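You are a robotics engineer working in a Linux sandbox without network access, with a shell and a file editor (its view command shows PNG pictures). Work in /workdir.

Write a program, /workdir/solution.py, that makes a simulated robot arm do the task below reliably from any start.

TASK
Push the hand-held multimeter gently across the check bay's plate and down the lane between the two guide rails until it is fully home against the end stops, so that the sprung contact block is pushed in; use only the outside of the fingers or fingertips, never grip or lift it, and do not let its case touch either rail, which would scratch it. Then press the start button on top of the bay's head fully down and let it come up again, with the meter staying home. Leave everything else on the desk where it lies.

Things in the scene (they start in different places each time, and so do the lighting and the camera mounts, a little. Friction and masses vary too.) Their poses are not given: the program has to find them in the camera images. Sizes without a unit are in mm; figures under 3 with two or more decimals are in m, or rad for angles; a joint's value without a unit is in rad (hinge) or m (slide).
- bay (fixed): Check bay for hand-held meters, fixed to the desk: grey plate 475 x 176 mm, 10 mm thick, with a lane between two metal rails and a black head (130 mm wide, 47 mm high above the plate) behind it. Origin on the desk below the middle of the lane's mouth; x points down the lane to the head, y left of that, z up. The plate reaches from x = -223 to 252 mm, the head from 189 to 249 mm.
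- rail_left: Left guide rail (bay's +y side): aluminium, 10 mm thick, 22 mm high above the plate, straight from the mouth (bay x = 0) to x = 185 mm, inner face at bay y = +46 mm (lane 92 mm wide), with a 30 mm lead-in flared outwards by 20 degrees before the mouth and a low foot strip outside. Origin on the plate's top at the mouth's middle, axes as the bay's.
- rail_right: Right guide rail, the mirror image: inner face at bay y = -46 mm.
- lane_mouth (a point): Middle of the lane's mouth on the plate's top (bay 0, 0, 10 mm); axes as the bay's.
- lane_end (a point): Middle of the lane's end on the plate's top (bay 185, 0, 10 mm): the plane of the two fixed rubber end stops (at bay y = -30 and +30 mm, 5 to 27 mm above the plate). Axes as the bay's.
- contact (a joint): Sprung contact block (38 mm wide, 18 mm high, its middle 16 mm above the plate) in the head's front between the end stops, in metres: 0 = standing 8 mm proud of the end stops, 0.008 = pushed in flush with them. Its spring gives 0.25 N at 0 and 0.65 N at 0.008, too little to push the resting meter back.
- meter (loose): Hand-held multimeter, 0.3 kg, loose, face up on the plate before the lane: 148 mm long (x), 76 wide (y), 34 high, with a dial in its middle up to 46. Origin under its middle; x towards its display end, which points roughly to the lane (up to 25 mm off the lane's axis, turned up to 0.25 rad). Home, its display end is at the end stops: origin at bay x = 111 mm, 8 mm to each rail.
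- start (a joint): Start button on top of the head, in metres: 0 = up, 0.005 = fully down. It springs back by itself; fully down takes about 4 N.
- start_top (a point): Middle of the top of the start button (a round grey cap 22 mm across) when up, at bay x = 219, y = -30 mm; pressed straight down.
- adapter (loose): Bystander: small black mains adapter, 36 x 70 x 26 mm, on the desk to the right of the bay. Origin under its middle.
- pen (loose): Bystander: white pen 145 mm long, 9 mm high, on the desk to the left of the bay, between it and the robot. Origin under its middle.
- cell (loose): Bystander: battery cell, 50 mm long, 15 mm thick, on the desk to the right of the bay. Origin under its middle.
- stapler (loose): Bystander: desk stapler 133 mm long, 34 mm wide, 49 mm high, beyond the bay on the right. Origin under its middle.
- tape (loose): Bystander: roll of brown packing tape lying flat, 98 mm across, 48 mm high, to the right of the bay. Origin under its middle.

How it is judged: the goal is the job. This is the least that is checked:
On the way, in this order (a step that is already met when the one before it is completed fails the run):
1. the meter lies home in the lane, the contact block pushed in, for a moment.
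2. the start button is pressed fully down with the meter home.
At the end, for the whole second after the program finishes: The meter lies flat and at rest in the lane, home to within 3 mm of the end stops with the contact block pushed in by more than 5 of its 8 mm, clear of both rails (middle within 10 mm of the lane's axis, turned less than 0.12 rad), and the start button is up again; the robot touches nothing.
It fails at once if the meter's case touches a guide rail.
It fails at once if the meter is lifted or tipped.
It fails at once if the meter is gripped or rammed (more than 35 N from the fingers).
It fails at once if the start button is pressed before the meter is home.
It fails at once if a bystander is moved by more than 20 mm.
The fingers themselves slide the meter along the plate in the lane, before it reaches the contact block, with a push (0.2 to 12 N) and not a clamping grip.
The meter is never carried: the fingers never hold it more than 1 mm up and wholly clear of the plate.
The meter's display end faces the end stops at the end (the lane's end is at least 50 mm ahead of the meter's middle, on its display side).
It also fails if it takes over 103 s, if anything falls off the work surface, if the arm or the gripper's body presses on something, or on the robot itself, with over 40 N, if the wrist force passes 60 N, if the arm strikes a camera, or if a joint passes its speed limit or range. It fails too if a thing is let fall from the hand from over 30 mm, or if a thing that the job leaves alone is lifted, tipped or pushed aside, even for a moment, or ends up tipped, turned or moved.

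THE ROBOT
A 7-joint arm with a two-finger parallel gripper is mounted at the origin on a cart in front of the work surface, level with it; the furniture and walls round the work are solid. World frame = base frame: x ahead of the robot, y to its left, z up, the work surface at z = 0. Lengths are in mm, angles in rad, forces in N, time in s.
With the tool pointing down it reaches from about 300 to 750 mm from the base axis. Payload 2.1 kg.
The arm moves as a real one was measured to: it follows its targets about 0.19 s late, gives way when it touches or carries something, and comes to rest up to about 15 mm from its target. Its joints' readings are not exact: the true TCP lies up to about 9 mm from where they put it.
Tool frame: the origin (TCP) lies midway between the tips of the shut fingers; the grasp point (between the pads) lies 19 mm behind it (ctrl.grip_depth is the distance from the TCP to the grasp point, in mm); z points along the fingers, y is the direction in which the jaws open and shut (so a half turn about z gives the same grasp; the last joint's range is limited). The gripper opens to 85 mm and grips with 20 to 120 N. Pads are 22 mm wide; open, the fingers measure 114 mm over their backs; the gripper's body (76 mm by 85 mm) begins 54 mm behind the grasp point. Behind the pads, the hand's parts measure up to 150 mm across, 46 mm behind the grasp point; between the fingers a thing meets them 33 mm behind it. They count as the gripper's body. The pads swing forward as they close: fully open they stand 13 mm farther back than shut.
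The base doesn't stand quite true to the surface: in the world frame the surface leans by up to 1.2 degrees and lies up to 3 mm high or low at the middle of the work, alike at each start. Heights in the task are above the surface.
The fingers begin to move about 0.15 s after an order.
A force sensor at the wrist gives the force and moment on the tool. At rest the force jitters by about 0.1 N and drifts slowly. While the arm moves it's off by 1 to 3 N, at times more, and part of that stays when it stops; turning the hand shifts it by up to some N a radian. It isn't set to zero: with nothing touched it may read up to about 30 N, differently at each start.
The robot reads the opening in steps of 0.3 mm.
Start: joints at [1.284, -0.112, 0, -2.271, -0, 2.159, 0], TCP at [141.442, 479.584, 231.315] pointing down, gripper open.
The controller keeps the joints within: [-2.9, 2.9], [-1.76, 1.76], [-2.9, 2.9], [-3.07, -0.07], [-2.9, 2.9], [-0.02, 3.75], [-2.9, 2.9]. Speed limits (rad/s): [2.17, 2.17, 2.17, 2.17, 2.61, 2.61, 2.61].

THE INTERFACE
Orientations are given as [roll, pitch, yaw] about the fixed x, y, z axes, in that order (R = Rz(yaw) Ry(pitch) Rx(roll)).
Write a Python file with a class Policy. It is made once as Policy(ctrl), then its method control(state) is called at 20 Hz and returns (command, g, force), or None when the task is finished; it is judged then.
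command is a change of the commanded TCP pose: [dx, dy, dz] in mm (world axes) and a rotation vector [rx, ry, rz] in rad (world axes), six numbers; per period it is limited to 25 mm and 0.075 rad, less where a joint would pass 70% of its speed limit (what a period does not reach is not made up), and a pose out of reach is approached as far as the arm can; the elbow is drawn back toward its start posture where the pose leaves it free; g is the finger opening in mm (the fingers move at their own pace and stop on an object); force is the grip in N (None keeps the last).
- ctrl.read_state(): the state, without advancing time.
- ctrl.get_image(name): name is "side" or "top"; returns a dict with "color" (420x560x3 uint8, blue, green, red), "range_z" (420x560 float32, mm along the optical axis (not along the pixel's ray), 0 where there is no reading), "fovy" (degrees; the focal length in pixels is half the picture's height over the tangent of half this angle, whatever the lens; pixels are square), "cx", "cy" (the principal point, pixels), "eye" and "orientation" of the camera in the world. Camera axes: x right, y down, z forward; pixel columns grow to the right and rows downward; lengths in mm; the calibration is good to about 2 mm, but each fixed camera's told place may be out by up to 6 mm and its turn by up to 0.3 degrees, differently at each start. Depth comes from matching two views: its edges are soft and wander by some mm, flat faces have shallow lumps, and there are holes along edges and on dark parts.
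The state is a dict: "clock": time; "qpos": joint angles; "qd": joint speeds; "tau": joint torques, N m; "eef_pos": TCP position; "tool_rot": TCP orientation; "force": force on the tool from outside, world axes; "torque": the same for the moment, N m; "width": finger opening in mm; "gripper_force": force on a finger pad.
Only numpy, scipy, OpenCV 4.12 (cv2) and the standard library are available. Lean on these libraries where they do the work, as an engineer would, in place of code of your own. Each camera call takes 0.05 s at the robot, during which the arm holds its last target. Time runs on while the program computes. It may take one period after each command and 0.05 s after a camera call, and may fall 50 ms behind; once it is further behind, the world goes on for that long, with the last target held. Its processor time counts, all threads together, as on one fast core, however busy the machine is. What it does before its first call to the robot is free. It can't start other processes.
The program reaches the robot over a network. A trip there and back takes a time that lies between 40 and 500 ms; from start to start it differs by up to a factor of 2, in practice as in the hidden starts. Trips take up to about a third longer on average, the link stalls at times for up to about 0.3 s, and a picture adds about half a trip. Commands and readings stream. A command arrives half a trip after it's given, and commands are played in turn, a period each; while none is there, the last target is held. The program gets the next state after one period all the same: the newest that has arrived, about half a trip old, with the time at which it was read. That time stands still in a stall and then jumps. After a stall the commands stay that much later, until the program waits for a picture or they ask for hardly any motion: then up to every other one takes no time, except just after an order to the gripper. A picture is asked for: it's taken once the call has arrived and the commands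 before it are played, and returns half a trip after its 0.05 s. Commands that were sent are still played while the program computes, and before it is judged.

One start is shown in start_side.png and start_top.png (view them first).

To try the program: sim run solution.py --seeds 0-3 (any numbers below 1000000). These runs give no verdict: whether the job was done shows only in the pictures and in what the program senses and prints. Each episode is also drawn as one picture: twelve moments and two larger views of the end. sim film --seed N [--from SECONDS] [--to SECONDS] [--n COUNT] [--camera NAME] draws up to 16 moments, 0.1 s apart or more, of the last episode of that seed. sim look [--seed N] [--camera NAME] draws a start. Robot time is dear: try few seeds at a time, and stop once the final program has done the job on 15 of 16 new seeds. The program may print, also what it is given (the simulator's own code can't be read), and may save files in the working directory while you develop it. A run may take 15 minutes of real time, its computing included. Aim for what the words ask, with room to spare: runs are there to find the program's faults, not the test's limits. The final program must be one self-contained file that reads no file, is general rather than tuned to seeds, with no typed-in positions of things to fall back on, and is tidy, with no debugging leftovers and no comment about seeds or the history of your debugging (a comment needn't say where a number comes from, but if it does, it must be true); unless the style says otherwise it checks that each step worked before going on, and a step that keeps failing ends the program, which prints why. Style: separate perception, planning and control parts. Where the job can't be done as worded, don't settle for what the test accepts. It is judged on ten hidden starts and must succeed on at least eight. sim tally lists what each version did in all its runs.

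View /workdir/start_side.png

View /workdir/start_top.png

```bash
cd /workdir; ls -la; sim --help; sim run --help; sim look --help; sim film --help; nproc; python3 -c "import cv2,scipy,numpy;print(cv2.__version__,scipy.__version__,numpy.__version__)"; pip list 2>/dev/null
```

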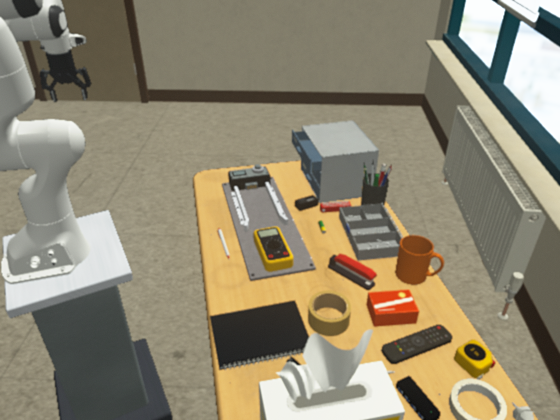

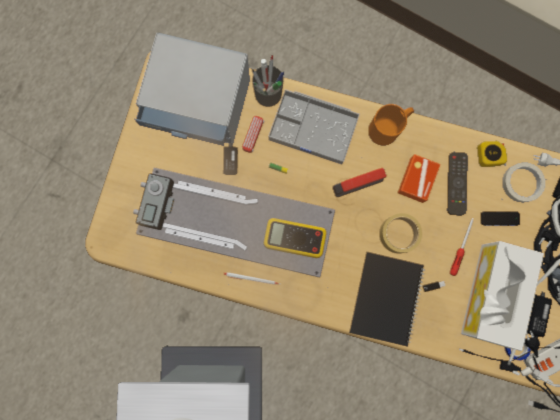

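```text
total 592
drwxr-xr-x  3 agent agent   4096 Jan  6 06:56 .
drwxr-xr-x 23 root  root    4096 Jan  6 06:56 ..
drwxr-xr-x  2 agent agent   4096 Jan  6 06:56 pics
-rw-r--r--  1 agent agent 318599 Jan  1  1970 start_side.png
-rw-r--r--  1 agent agent 273280 Jan  1  1970 start_top.png
usage: sim [-h] {run,look,film,tally} ...

positional arguments:
  {run,look,film,tally}

options:
  -h, --help            show this help message and exit
usage: sim run [-h] [--seeds SEEDS] [--film] program

positional arguments:
  program

options:
  -h, --help     show this help message and exit
  --seeds SEEDS
  --film
usage: sim look [-h] [--seed SEED] [--camera CAMERA]

options:
  -h, --help       show this help message and exit
  --seed SEED
  --camera CAMERA
usage: sim film [-h] [--seed SEED] [--from START] [--to STOP] [--n N]
                [--camera CAMERA]

options:
  -h, --help       show this help message and exit
  --seed SEED
  --from START
  --to STOP
  --n N
  --camera CAMERA
4
4.12.0 1.16.1 2.3.5
```

```bash
cd /workdir; mkdir -p data; cat > grab.py <<'E'
import numpy as np, pickle, time, os
class Policy:
    def __init__(s,ctrl):
        s.c=ctrl; s.n=0
    def control(s,st):
        print({k:np.round(v,3) for k,v in st.items()})
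        d={'st':st}
        for n in ('top','side'):
            d[n]=[s.c.get_image(n) for i in range(3)]
            print(n,{k:v for k,v in d[n][0].items() if k not in('color','range_z')}, s.c.read_state()['clock'])
        k=len(os.listdir('data'))
        pickle.dump(d,open('data/g%d.pkl'%k,'wb'))
        print(k,[a for a in dir(s.c) if not a.startswith('_')], s.c.grip_depth)
        return None
E
sim run grab.py --seeds 0-5; ls data pics
```

```text
seed 0: ran (2.61 s)
  peaks (forces smoothed over 0.04 s; joint_speed as a share of its limit): {'wrist_N': 0.06, 'joint_speed': 0.0}
  printed:
    {'clock': np.float64(0.0), 'qpos': array([ 1.284, -0.111,  0.   , -2.273, -0.   ,  2.159,  0.   ]), 'qd': array([-0.003, -0.001, -0.003,  0.   ,  0.001,  0.005,  0.   ]), 'tau': array([  0.387, -26.606,   0.311,  22.811,   0.578,   2.554,   0.081]), 'eef_pos': array([141.085, 478.383, 229.693]), 'tool_rot': array([3.142, 0.004, 1.284]), 'force': array([ 3.244,  5.967, -9.978]), 'torque': array([ 0.152, -0.197, -0.07 ]), 'gripper_force': np.float64(0.0), 'width': np.float64(85.412)}
    top {'fovy': 41.63812672652298, 'cx': 273.83423902802394, 'cy': 210.71375712253052, 'eye': array([ 382.62436568, -178.8173179 , 1378.46112788]), 'orientation': array([-3.00829304, -0.00344254, -1.56818266])} 0.5917
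    side {'fovy': 47.3945001574125, 'cx': 272.1324763496662, 'cy': 206.90942195526736, 'eye': array([   45.19449642, -1151.87949777,   840.03609493]), 'orientation': array([-2.19403957,  0.00592173, -0.48700776])} 1.2583
    2 ['MotionError', 'get_image', 'grip_depth', 'read_state'] 18.700000000000003
seed 1: ran (2.54 s)
  peaks (forces smoothed over 0.04 s; joint_speed as a share of its limit): {'wrist_N': 0.06, 'joint_speed': 0.0}
  printed:
    {'clock': np.float64(0.0), 'qpos': array([ 1.284, -0.111,  0.   , -2.273,  0.   ,  2.159, -0.   ]), 'qd': array([-0.003,  0.   ,  0.003,  0.003,  0.002,  0.002,  0.001]), 'tau': array([  0.388, -26.602,   0.313,  22.816,   0.582,   2.556,   0.081]), 'eef_pos': array([141.089, 478.388, 229.676]), 'tool_rot': array([-3.142,  0.004,  1.284]), 'force': array([ 0.815, -5.88 , -2.578]), 'torque': array([-0.064,  0.012, -0.063]), 'gripper_force': np.float64(0.0), 'width': np.float64(85.412)}
    top {'fovy': 41.63812672652298, 'cx': 273.83423902802394, 'cy': 210.71375712253052, 'eye': array([ 382.4670035 , -189.51467099, 1373.99069226]), 'orientation': array([-3.03276818, -0.00601418, -1.59011591])} 0.575
    side {'fovy': 47.3945001574125, 'cx': 272.1324763496662, 'cy': 206.90942195526736, 'eye': array([   62.43078417, -1146.8526796 ,   863.48932454]), 'orientation': array([-2.22752884, -0.00540426, -0.47182156])} 1.1917
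    1 ['MotionError', 'get_image', 'grip_depth', 'read_state'] 18.700000000000003
seed 2: ran (2.95 s)
  peaks (forces smoothed over 0.04 s; joint_speed as a share of its limit): {'wrist_N': 0.06, 'joint_speed': 0.0}
  printed:
    {'clock': np.float64(0.0), 'qpos': array([ 1.284, -0.111,  0.   , -2.273, -0.   ,  2.159,  0.   ]), 'qd': array([ 0.002,  0.002,  0.001, -0.002,  0.002,  0.001,  0.   ]), 'tau': array([  0.387, -26.606,   0.306,  22.811,   0.579,   2.555,   0.076]), 'eef_pos': array([141.074, 478.409, 229.687]), 'tool_rot': array([3.142, 0.004, 1.284]), 'force': array([-0.245, -2.083, -8.614]), 'torque': array([ 0.068,  0.125, -0.034]), 'gripper_force': np.float64(0.0), 'width': np.float64(85.412)}
    top {'fovy': 41.63812672652298, 'cx': 273.83423902802394, 'cy': 210.71375712253052, 'eye': array([ 368.31216978, -196.99580403, 1402.66420003]), 'orientation': array([-3.01186827,  0.00514681, -1.5999988 ])} 0.7417
    side {'fovy': 47.3945001574125, 'cx': 272.1324763496662, 'cy': 206.90942195526736, 'eye': array([   67.58210863, -1151.91268489,   858.65990376]), 'orientation': array([-2.18621961e+00,  1.12783483e-03, -4.69480339e-01])} 1.575
    3 ['MotionError', 'get_image', 'grip_depth', 'read_state'] 18.700000000000003
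seed 3: ran (2.38 s)
  peaks (forces smoothed over 0.04 s; joint_speed as a share of its limit): {'wrist_N': 0.06, 'joint_speed': 0.0}
  printed:
    {'clock': np.float64(0.0), 'qpos': array([ 1.284, -0.111, -0.   , -2.273,  0.   ,  2.159,  0.   ]), 'qd': array([ 0.   ,  0.002, -0.001, -0.001, -0.   , -0.002, -0.   ]), 'tau': array([  0.391, -26.604,   0.308,  22.807,   0.579,   2.557,   0.082]), 'eef_pos': array([141.084, 478.395, 229.685]), 'tool_rot': array([-3.142,  0.004,  1.284]), 'force': array([2.875, 0.121, 0.527]), 'torque': array([ 0.003, -0.042, -0.025]), 'gripper_force': np.float64(0.0), 'width': np.float64(85.412)}
    top {'fovy': 41.63812672652298, 'cx': 273.83423902802394, 'cy': 210.71375712253052, 'eye': array([ 383.63618985, -197.42942717, 1397.80850444]), 'orientation': array([-3.02538311e+00,  2.56519737e-03, -1.58320931e+00])} 0.4917
    side {'fovy': 47.3945001574125, 'cx': 272.1324763496662, 'cy': 206.90942195526736, 'eye': array([   44.58622533, -1154.37465569,   855.01864915]), 'orientation': array([-2.2010155 , -0.03927467, -0.45740832])} 1.0417
    0 ['MotionError', 'get_image', 'grip_depth', 'read_state'] 18.700000000000003
seed 4: ran (2.71 s)
  peaks (forces smoothed over 0.04 s; joint_speed as a share of its limit): {'wrist_N': 0.06, 'joint_speed': 0.0}
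  printed:
    {'clock': np.float64(0.0), 'qpos': array([ 1.284, -0.111,  0.   , -2.273,  0.   ,  2.159, -0.   ]), 'qd': array([-0.001, -0.001, -0.002,  0.001,  0.001, -0.001, -0.   ]), 'tau': array([  0.389, -26.609,   0.307,  22.812,   0.577,   2.56 ,   0.075]), 'eef_pos': array([141.085, 478.403, 229.692]), 'tool_rot': array([-3.142,  0.004,  1.284]), 'force': array([-7.305, -0.731, -2.14 ]), 'torque': array([ 0.011,  0.222, -0.075]), 'gripper_force': np.float64(0.0), 'width': np.float64(85.412)}
    top {'fovy': 41.63812672652298, 'cx': 273.83423902802394, 'cy': 210.71375712253052, 'eye': array([ 384.40264648, -190.32200626, 1370.54675423]), 'orientation': array([-3.00489424, -0.0048314 , -1.60313308])} 0.6583
    side {'fovy': 47.3945001574125, 'cx': 272.1324763496662, 'cy': 206.90942195526736, 'eye': array([   52.38056534, -1145.56971995,   864.46006384]), 'orientation': array([-2.20563531, -0.03136323, -0.47256856])} 1.35
    5 ['MotionError', 'get_image', 'grip_depth', 'read_state'] 18.700000000000003
seed 5: ran (2.53 s)
  peaks (forces smoothed over 0.04 s; joint_speed as a share of its limit): {'wrist_N': 0.06, 'joint_speed': 0.0}
  printed:
    {'clock': np.float64(0.0), 'qpos': array([ 1.284, -0.111,  0.   , -2.274,  0.   ,  2.159, -0.   ]), 'qd': array([-0.002, -0.002,  0.001,  0.   ,  0.001, -0.004, -0.002]), 'tau': array([  0.39 , -26.61 ,   0.311,  22.805,   0.576,   2.554,   0.083]), 'eef_pos': array([141.075, 478.372, 229.676]), 'tool_rot': array([-3.142,  0.004,  1.284]), 'force': array([ 1.254, -6.978, -1.405]), 'torque': array([-0.406, -0.13 ,  0.296]), 'gripper_force': np.float64(0.0), 'width': np.float64(85.412)}
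    top {'fovy': 41.63812672652298, 'cx': 273.83423902802394, 'cy': 210.71375712253052, 'eye': array([ 357.32806597, -190.70926463, 1401.54852381]), 'orientation': array([-2.99885472e+00, -2.74406420e-03, -1.59103742e+00])} 0.5667
    side {'fovy': 47.3945001574125, 'cx': 272.1324763496662, 'cy': 206.90942195526736, 'eye': array([   74.61441322, -1156.24177769,   848.55775001]), 'orientation': array([-2.19364321,  0.00371776, -0.446543  ])} 1.1833
    4 ['MotionError', 'get_image', 'grip_depth', 'read_state'] 18.700000000000003
6 run
data:
g0.pkl
g1.pkl
g2.pkl
g3.pkl
g4.pkl
g5.pkl

pics:
```

```bash
cd /workdir; cat > v.py <<'E'
import pickle,numpy as np,cv2
from scipy.spatial.transform import Rotation as Ro
def cloud(im):
    z=im['range_z'];f=210/np.tan(np.radians(im['fovy'])/2)
    v,u=np.mgrid[:420,:560]
    P=np.stack([(u-im['cx'])/f*z,(v-im['cy'])/f*z,z],-1)
    return P@Ro.from_euler('xyz',im['orientation']).as_matrix().T+im['eye']
if __name__=='__main__':
  rows=[]
  for k in range(6):
    d=pickle.load(open(f'data/g{k}.pkl','rb'))
    im=d['top'][0];P=cloud(im)
    h=cv2.applyColorMap(np.clip((P[...,2]+15)*3.5,0,255).astype(np.uint8),cv2.COLORMAP_JET);h[im['range_z']==0]=0
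    rows.append(np.hstack([im['color'],h,d['side'][0]['color']]))
    print(np.abs(d['top'][0]['range_z']-d['top'][1]['range_z'])[200:240,200:300].mean(),np.abs(d['top'][0]['color'].astype(int)-d['top'][1]['color']).mean())
  cv2.imwrite('a.png',np.vstack(rows[:3]));cv2.imwrite('b.png',np.vstack(rows[3:]))
  d=pickle.load(open(f'data/g2.pkl','rb'));im=d['top'][0];P=cloud(im)
  h=cv2.applyColorMap(np.clip((P[...,2]+15)*3.5,0,255).astype(np.uint8),cv2.COLORMAP_JET);h[im['range_z']==0]=0
  cv2.imwrite('c.png',cv2.resize(np.vstack([im['color'][150:300,110:360],h[150:300,110:360]]),None,fx=5,fy=5,interpolation=cv2.INTER_CUBIC))
E
python3 v.py
```

View /workdir/a.png

View /workdir/b.png

View /workdir/c.png

```text
17.640978 0.32465844671201816
22.65027 0.32534155328798187
15.711163 0.32556972789115646
20.463308 0.318827947845805
19.371227 0.32965844671201816
12.290604 0.3286394557823129
```

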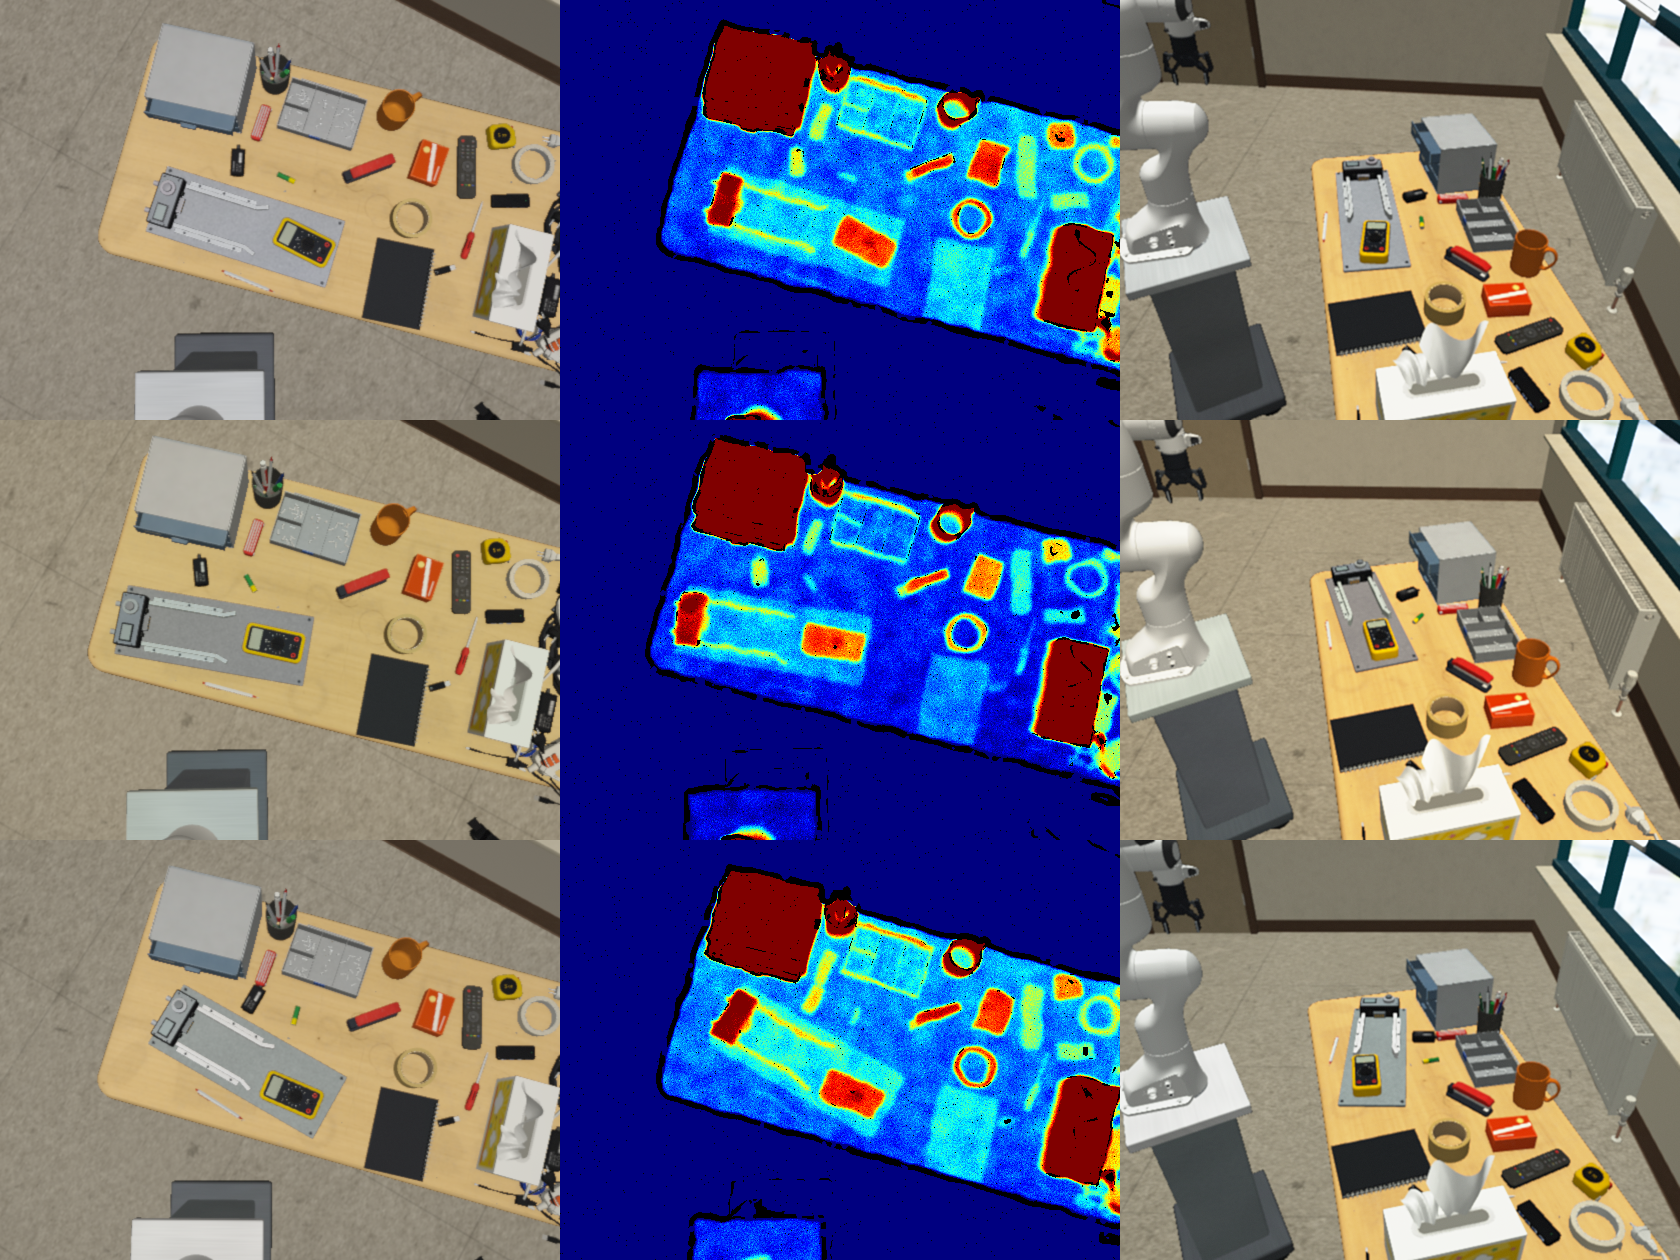

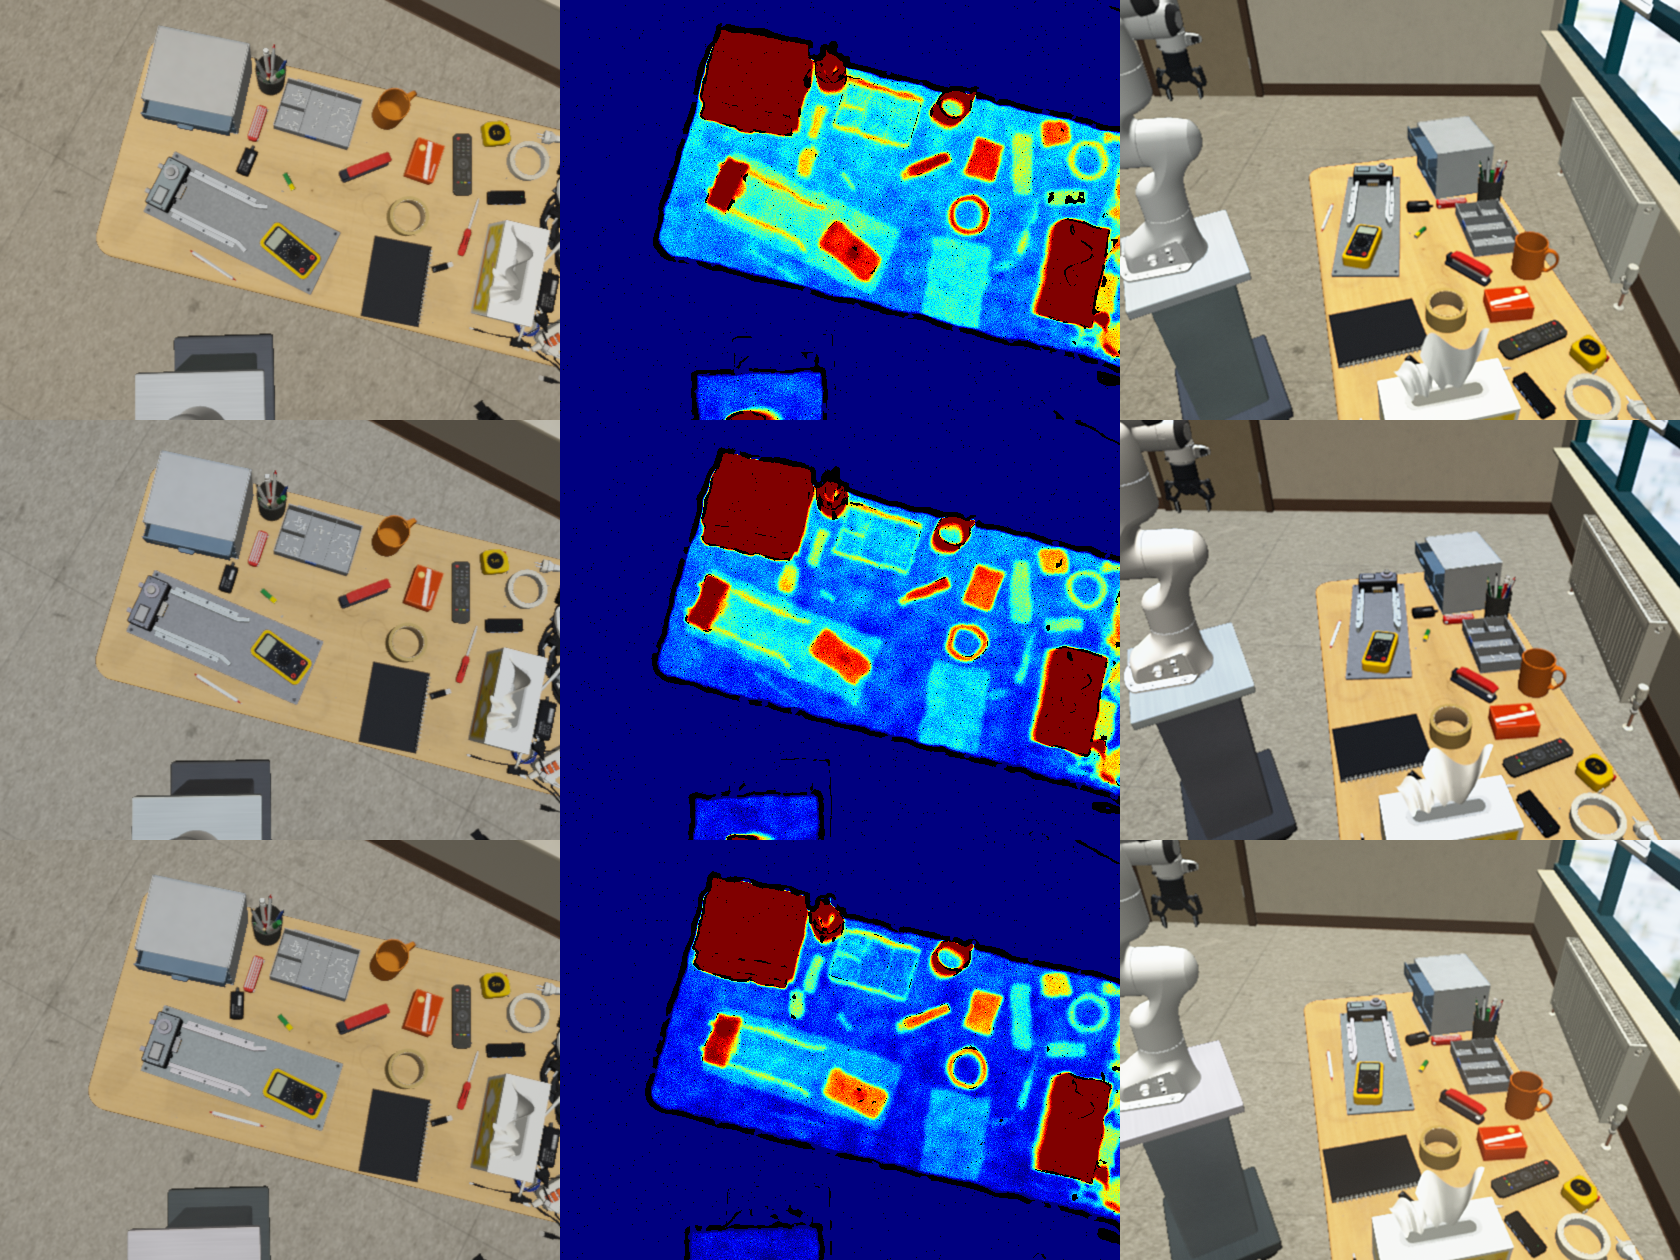

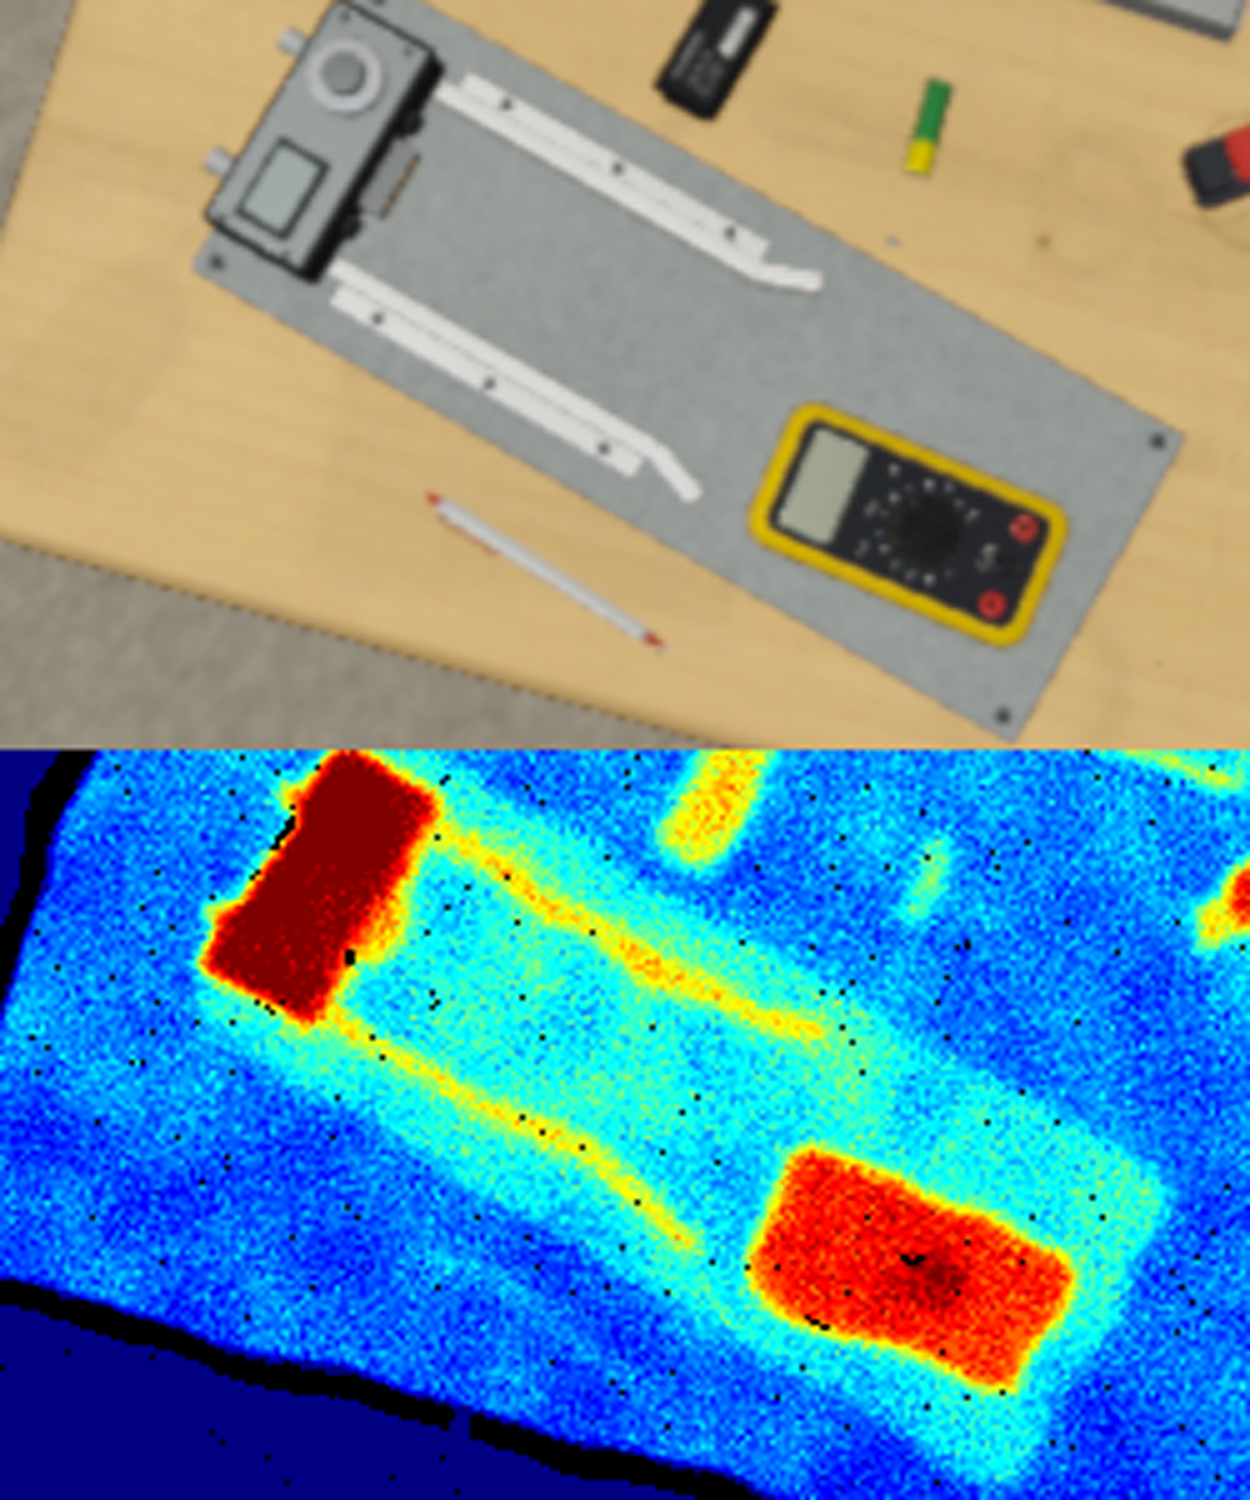

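```bash
cd /workdir; cat > p1.py <<'E'
import pickle,numpy as np,cv2,time
from scipy.spatial.transform import Rotation as Ro
from scipy.ndimage import map_coordinates
from scipy.optimize import least_squares
class Pic:
    def __init__(s,im):
        s.color=im['color'].astype(np.float32);s.depth=im['range_z']
        s.f=s.depth.shape[0]/2/np.tan(np.radians(im['fovy'])/2);s.c=np.array([im['cx'],im['cy']])
        s.eye=np.array(im['eye'],float);s.R=Ro.from_euler('xyz',im['orientation']).as_matrix()
    def project(s,P):
        q=(P-s.eye)@s.R;return q[...,:2]/q[...,2:]*s.f+s.c
    def cloud(s):
        v,u=np.indices(s.depth.shape);z=s.depth
        return np.stack([(u-s.c[0])/s.f*z,(v-s.c[1])/s.f*z,z],-1)@s.R.T+s.eye
    def sample(s,img,P,interp=cv2.INTER_LINEAR):
        uv=s.project(P).astype(np.float32);return cv2.remap(img,uv[...,0],uv[...,1],interp)
def plane(p):
    P=p.cloud();b,g,r=np.moveaxis(p.color,-1,0)
    m=(p.depth>0)&(np.abs(P[...,2])<30)&(r-b>0.25*r)&(np.hypot(P[...,0],P[...,1])<750)
    Q=P[m];A=np.c_[Q[:,:2],np.ones(len(Q))];k=np.ones(len(Q),bool)
    for t in(12,8,6,6):
        c=np.linalg.lstsq(A[k],Q[k,2],rcond=None)[0];k=np.abs(A@c-Q[:,2])<t
    return c
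def frame(c,x,y,yaw,dz=0):
    n=np.array([-c[0],-c[1],1]);n/=np.linalg.norm(n)
    ex=np.array([np.cos(yaw),np.sin(yaw),c[0]*np.cos(yaw)+c[1]*np.sin(yaw)]);ex/=np.linalg.norm(ex)
    return np.c_[ex,np.cross(n,ex),n],np.array([x,y,c@[x,y,1]+dz])
def coarse(p,c):
    S=5.;X,Y=np.meshgrid(np.arange(0,1000,S),np.arange(-700,700,S))
    P=p.cloud();h=(P[...,2]-P[...,0]*c[0]-P[...,1]*c[1]-c[2]).astype(np.float32);h[p.depth==0]=0
    h=cv2.medianBlur(h,3);b,g,r=np.moveaxis(p.color,-1,0)
    grey=((np.abs(r-b)<0.2*r)&(h>-15)).astype(np.float32)
    G=np.stack([X,Y,c[0]*X+c[1]*Y+c[2]+20],-1)
    sc=np.dstack([p.sample(np.clip(h,0,60),G)/30,p.sample(grey,G)])
    u,v=np.meshgrid(*[np.arange(-56,57)*S]*2);best=(-9,)
    for yaw in np.arange(0,2*np.pi,0.06):
        x=u*np.cos(yaw)+v*np.sin(yaw);y=np.abs(v*np.cos(yaw)-u*np.sin(yaw))
        pl=(x>-223)&(x<252)&(y<88);met=(x>-200)&(x<-60)&(y<38)
        H=10.*pl+15*((x>-28)&(x<185)&(np.abs(y-51)<7))+47*((x>189)&(x<249)&(y<65))+25*met
        T=np.dstack([H/30,pl&~met]).astype(np.float32)
        m=(x>-245)&(x<270)&(y<108)
        T=(T-T[m].mean(0))*m[...,None]
        r=cv2.matchTemplate(sc,T.astype(np.float32),cv2.TM_CCORR)/(T**2).sum()
        _,s,_,(i,j)=cv2.minMaxLoc(r)
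        if s>best[0]:best=(s,X[0,i+56],Y[j+56,0],yaw)
    return best
def edges(p,img,P,N,span):
    t=np.arange(-span,span+.01,.5)
    pr=p.sample(img,P[:,None]+N[:,None]*t[None,:,None],cv2.INTER_CUBIC)
    g=np.maximum(np.gradient(pr,axis=1),0);k=g.argmax(1)
    w=np.maximum(g-.3*g.max(1,keepdims=True),0)*(np.abs(t-t[k][:,None])<4)
    o=(w*t).sum(1)/(w.sum(1)+1e-9)
    return o,g.max(1)
def seg(a,b,n,z):
    a=np.array(a,float);b=np.array(b,float);k=int(np.linalg.norm(b-a)/5)
    return np.c_[np.linspace(a,b,k),np.full(k,z)],np.tile([*n,0.],(k,1))
def refine(p,c,q,verbose=False):
    b,g,r=np.moveaxis(p.color,-1,0);chroma=r-b;lum=(r+g+b)/3
    q=np.array([*q,0])
    for span in(14,6,5):
        R,o=frame(c,*q);eye=(p.eye-o)@R
        Ps=[];Ns=[];Os=[];names=[]
        for nm,a,bb,n,img in[('L',(-215,88),(180,88),(0,1),chroma),('R',(-215,-88),(180,-88),(0,-1),chroma),('back',(-223,-80),(-223,80),(-1,0),chroma),('f1',(252,72),(252,86),(1,0),chroma),('f2',(252,-72),(252,-86),(1,0),chroma),('rl',(8,46),(170,46),(0,1),lum),('rr',(8,-46),(170,-46),(0,-1),lum)]:
            P,N=seg(a,bb,n,10 if img is chroma else 32)
            if img is chroma: P[((eye-P)*N).sum(1)>0,2]=0
            off,s=edges(p,img,P@R.T+o,N@R.T,span)
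            Ps.append(P);Ns.append(N);Os.append(off);names.append(nm)
        if verbose and span==5:print({n:(round(float(np.median(o_)),2),round(float(o_.std()),2)) for n,o_ in zip(names,Os)})
        P=np.vstack(Ps);N=np.vstack(Ns);O=np.concatenate(Os)
        uv=p.project((P+N*O[:,None])@R.T+o);n2=p.project((P+N*(O[:,None]+1))@R.T+o)-uv;n2/=(n2**2).sum(1,keepdims=True)
        def res(q):
            R,o=frame(c,*q);return ((p.project(P@R.T+o)-uv)*n2).sum(1)
        q=least_squares(lambda x:res([*x,0]),q[:3],loss='soft_l1',f_scale=.5,x_scale=[1,1,.01]).x;q=np.r_[q,0]
    return q,Os
if __name__=='__main__':
  out=[]
  for k in range(6):
    d=pickle.load(open(f'data/g{k}.pkl','rb'));p=Pic(d['top'][0])
    c=plane(p);t=time.time();b=coarse(p,c);print(k,c.round(4),c@[450,-50,1],plane(Pic(d['side'][0])).round(4),np.round(b,2),time.time()-t)
    q,Os=refine(p,c,b[1:],True);print(q.round(3));
    if k<2:print(Os[0][::4].round(1),Os[1][::4].round(1))
    R,o=frame(c,*q)
    X,Y=np.meshgrid(np.arange(-250,280,.6),np.arange(110,-110,-.6))
    im=p.sample(p.color,np.stack([X,Y,0*X+44],-1)@R.T+o,cv2.INTER_CUBIC)
    out.append(im)
  cv2.imwrite('a.png',np.hstack([np.vstack(out[:3]),np.vstack(out[3:])]))
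E
python3 p1.py
```

View /workdir/a.png

```text
0 [ 1.2500e-02 -5.8000e-03 -7.6012e+00] -1.669457273695313 [ 2.14000e-02 -7.90000e-03 -1.86037e+01] [   0.85  505.   -135.      1.26] 0.37213587760925293
{'L': (-0.27, 0.22), 'R': (-0.32, 0.2), 'back': (-0.06, 0.18), 'f1': (-1.09, 0.58), 'f2': (-0.56, 0.28), 'rl': (0.68, 0.39), 'rr': (1.21, 0.3)}
[ 504.319 -135.897    1.255    0.   ]
[-0.4 -0.3 -0.4  0.1 -0.8 -0.1 -0.6 -0.2 -0.3 -0.3  0.1 -0.7 -0.  -0.5
 -0.2  0.  -0.3  0.  -0.7 -0.1] [-0.3 -0.9 -0.1 -0.4 -0.4 -0.  -0.4 -0.5 -0.2 -0.6 -0.2 -0.3 -0.7 -0.
 -0.4 -0.5 -0.  -0.5 -0.7 -0.3]
1 [ 1.42000e-02  2.20000e-03 -1.13272e+01] -5.061774081353357 [ 1.67000e-02 -4.80000e-03 -1.37539e+01] [  0.86 525.   -60.     1.38] 0.4022858142852783
{'L': (-0.47, 0.24), 'R': (-0.7, 0.2), 'back': (-0.12, 0.15), 'f1': (-1.43, 0.2), 'f2': (-1.78, 0.21), 'rl': (0.37, 0.43), 'rr': (0.85, 0.34)}
[522.091 -65.974   1.381   0.   ]
[-0.5 -0.9 -0.5 -0.6 -0.7 -0.3 -0.7 -0.4 -0.3 -0.7 -0.2 -0.5 -0.5 -0.2
 -0.8 -0.4 -0.2 -0.6 -0.  -0.7] [-0.7 -0.5 -0.6 -0.3 -0.7 -0.6 -0.6 -1.  -0.7 -0.6 -1.  -0.6 -0.7 -0.7
 -0.6 -1.  -0.8 -0.6 -1.1 -0.9]
2 [ 1.530e-02 -1.600e-03 -6.072e+00] 0.8809911139507935 [ 1.1000e-02  4.3000e-03 -9.7156e+00] [   0.82  535.   -120.      1.02] 0.39722681045532227
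{'L': (-0.61, 0.17), 'R': (-0.73, 0.19), 'back': (-0.06, 0.19), 'f1': (-2.08, 0.1), 'f2': (-2.09, 0.0), 'rl': (0.27, 0.2), 'rr': (0.43, 0.13)}
[ 535.9   -127.387    1.051    0.   ]
3 [ 1.7300e-02 -3.0000e-04 -3.4904e+00] 4.32141450082639 [ 2.2600e-02  1.8000e-03 -6.8519e+00] [   0.83  520.   -120.      1.08] 0.4050910472869873
{'L': (-0.83, 0.27), 'R': (-0.96, 0.24), 'back': (-0.04, 0.22), 'f1': (-3.01, 0.18), 'f2': (-3.12, 0.19), 'rl': (0.39, 0.17), 'rr': (0.4, 0.17)}
[ 518.286 -123.52     1.081    0.   ]
4 [ 1.4200e-02 -5.0000e-04 -7.3401e+00] -0.9055648419667532 [ 1.6900e-02  2.1000e-03 -4.8441e+00] [  0.86 540.   -85.     1.14] 0.418212890625
{'L': (-0.57, 0.28), 'R': (-0.88, 0.22), 'back': (-0.07, 0.25), 'f1': (-3.02, 0.06), 'f2': (-2.79, 0.44), 'rl': (-0.09, 0.24), 'rr': (0.19, 0.2)}
[540.954 -84.487   1.145   0.   ]
5 [ 1.4100e-02 -1.0000e-03 -1.1924e+01] -5.534954637949491 [ 1.26000e-02  1.00000e-03 -1.03608e+01] [   0.82  530.   -130.      1.2 ] 0.40981173515319824
{'L': (-0.53, 0.2), 'R': (-0.56, 0.23), 'back': (-0.05, 0.19), 'f1': (-2.37, 0.24), 'f2': (-1.89, 0.16), 'rl': (0.47, 0.24), 'rr': (0.32, 0.28)}
[ 529.7   -134.406    1.218    0.   ]
[ WARN:0@3.111] global loadsave.cpp:1063 imwrite_ Unsupported depth image for selected encoder is fallbacked to CV_8U.
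```

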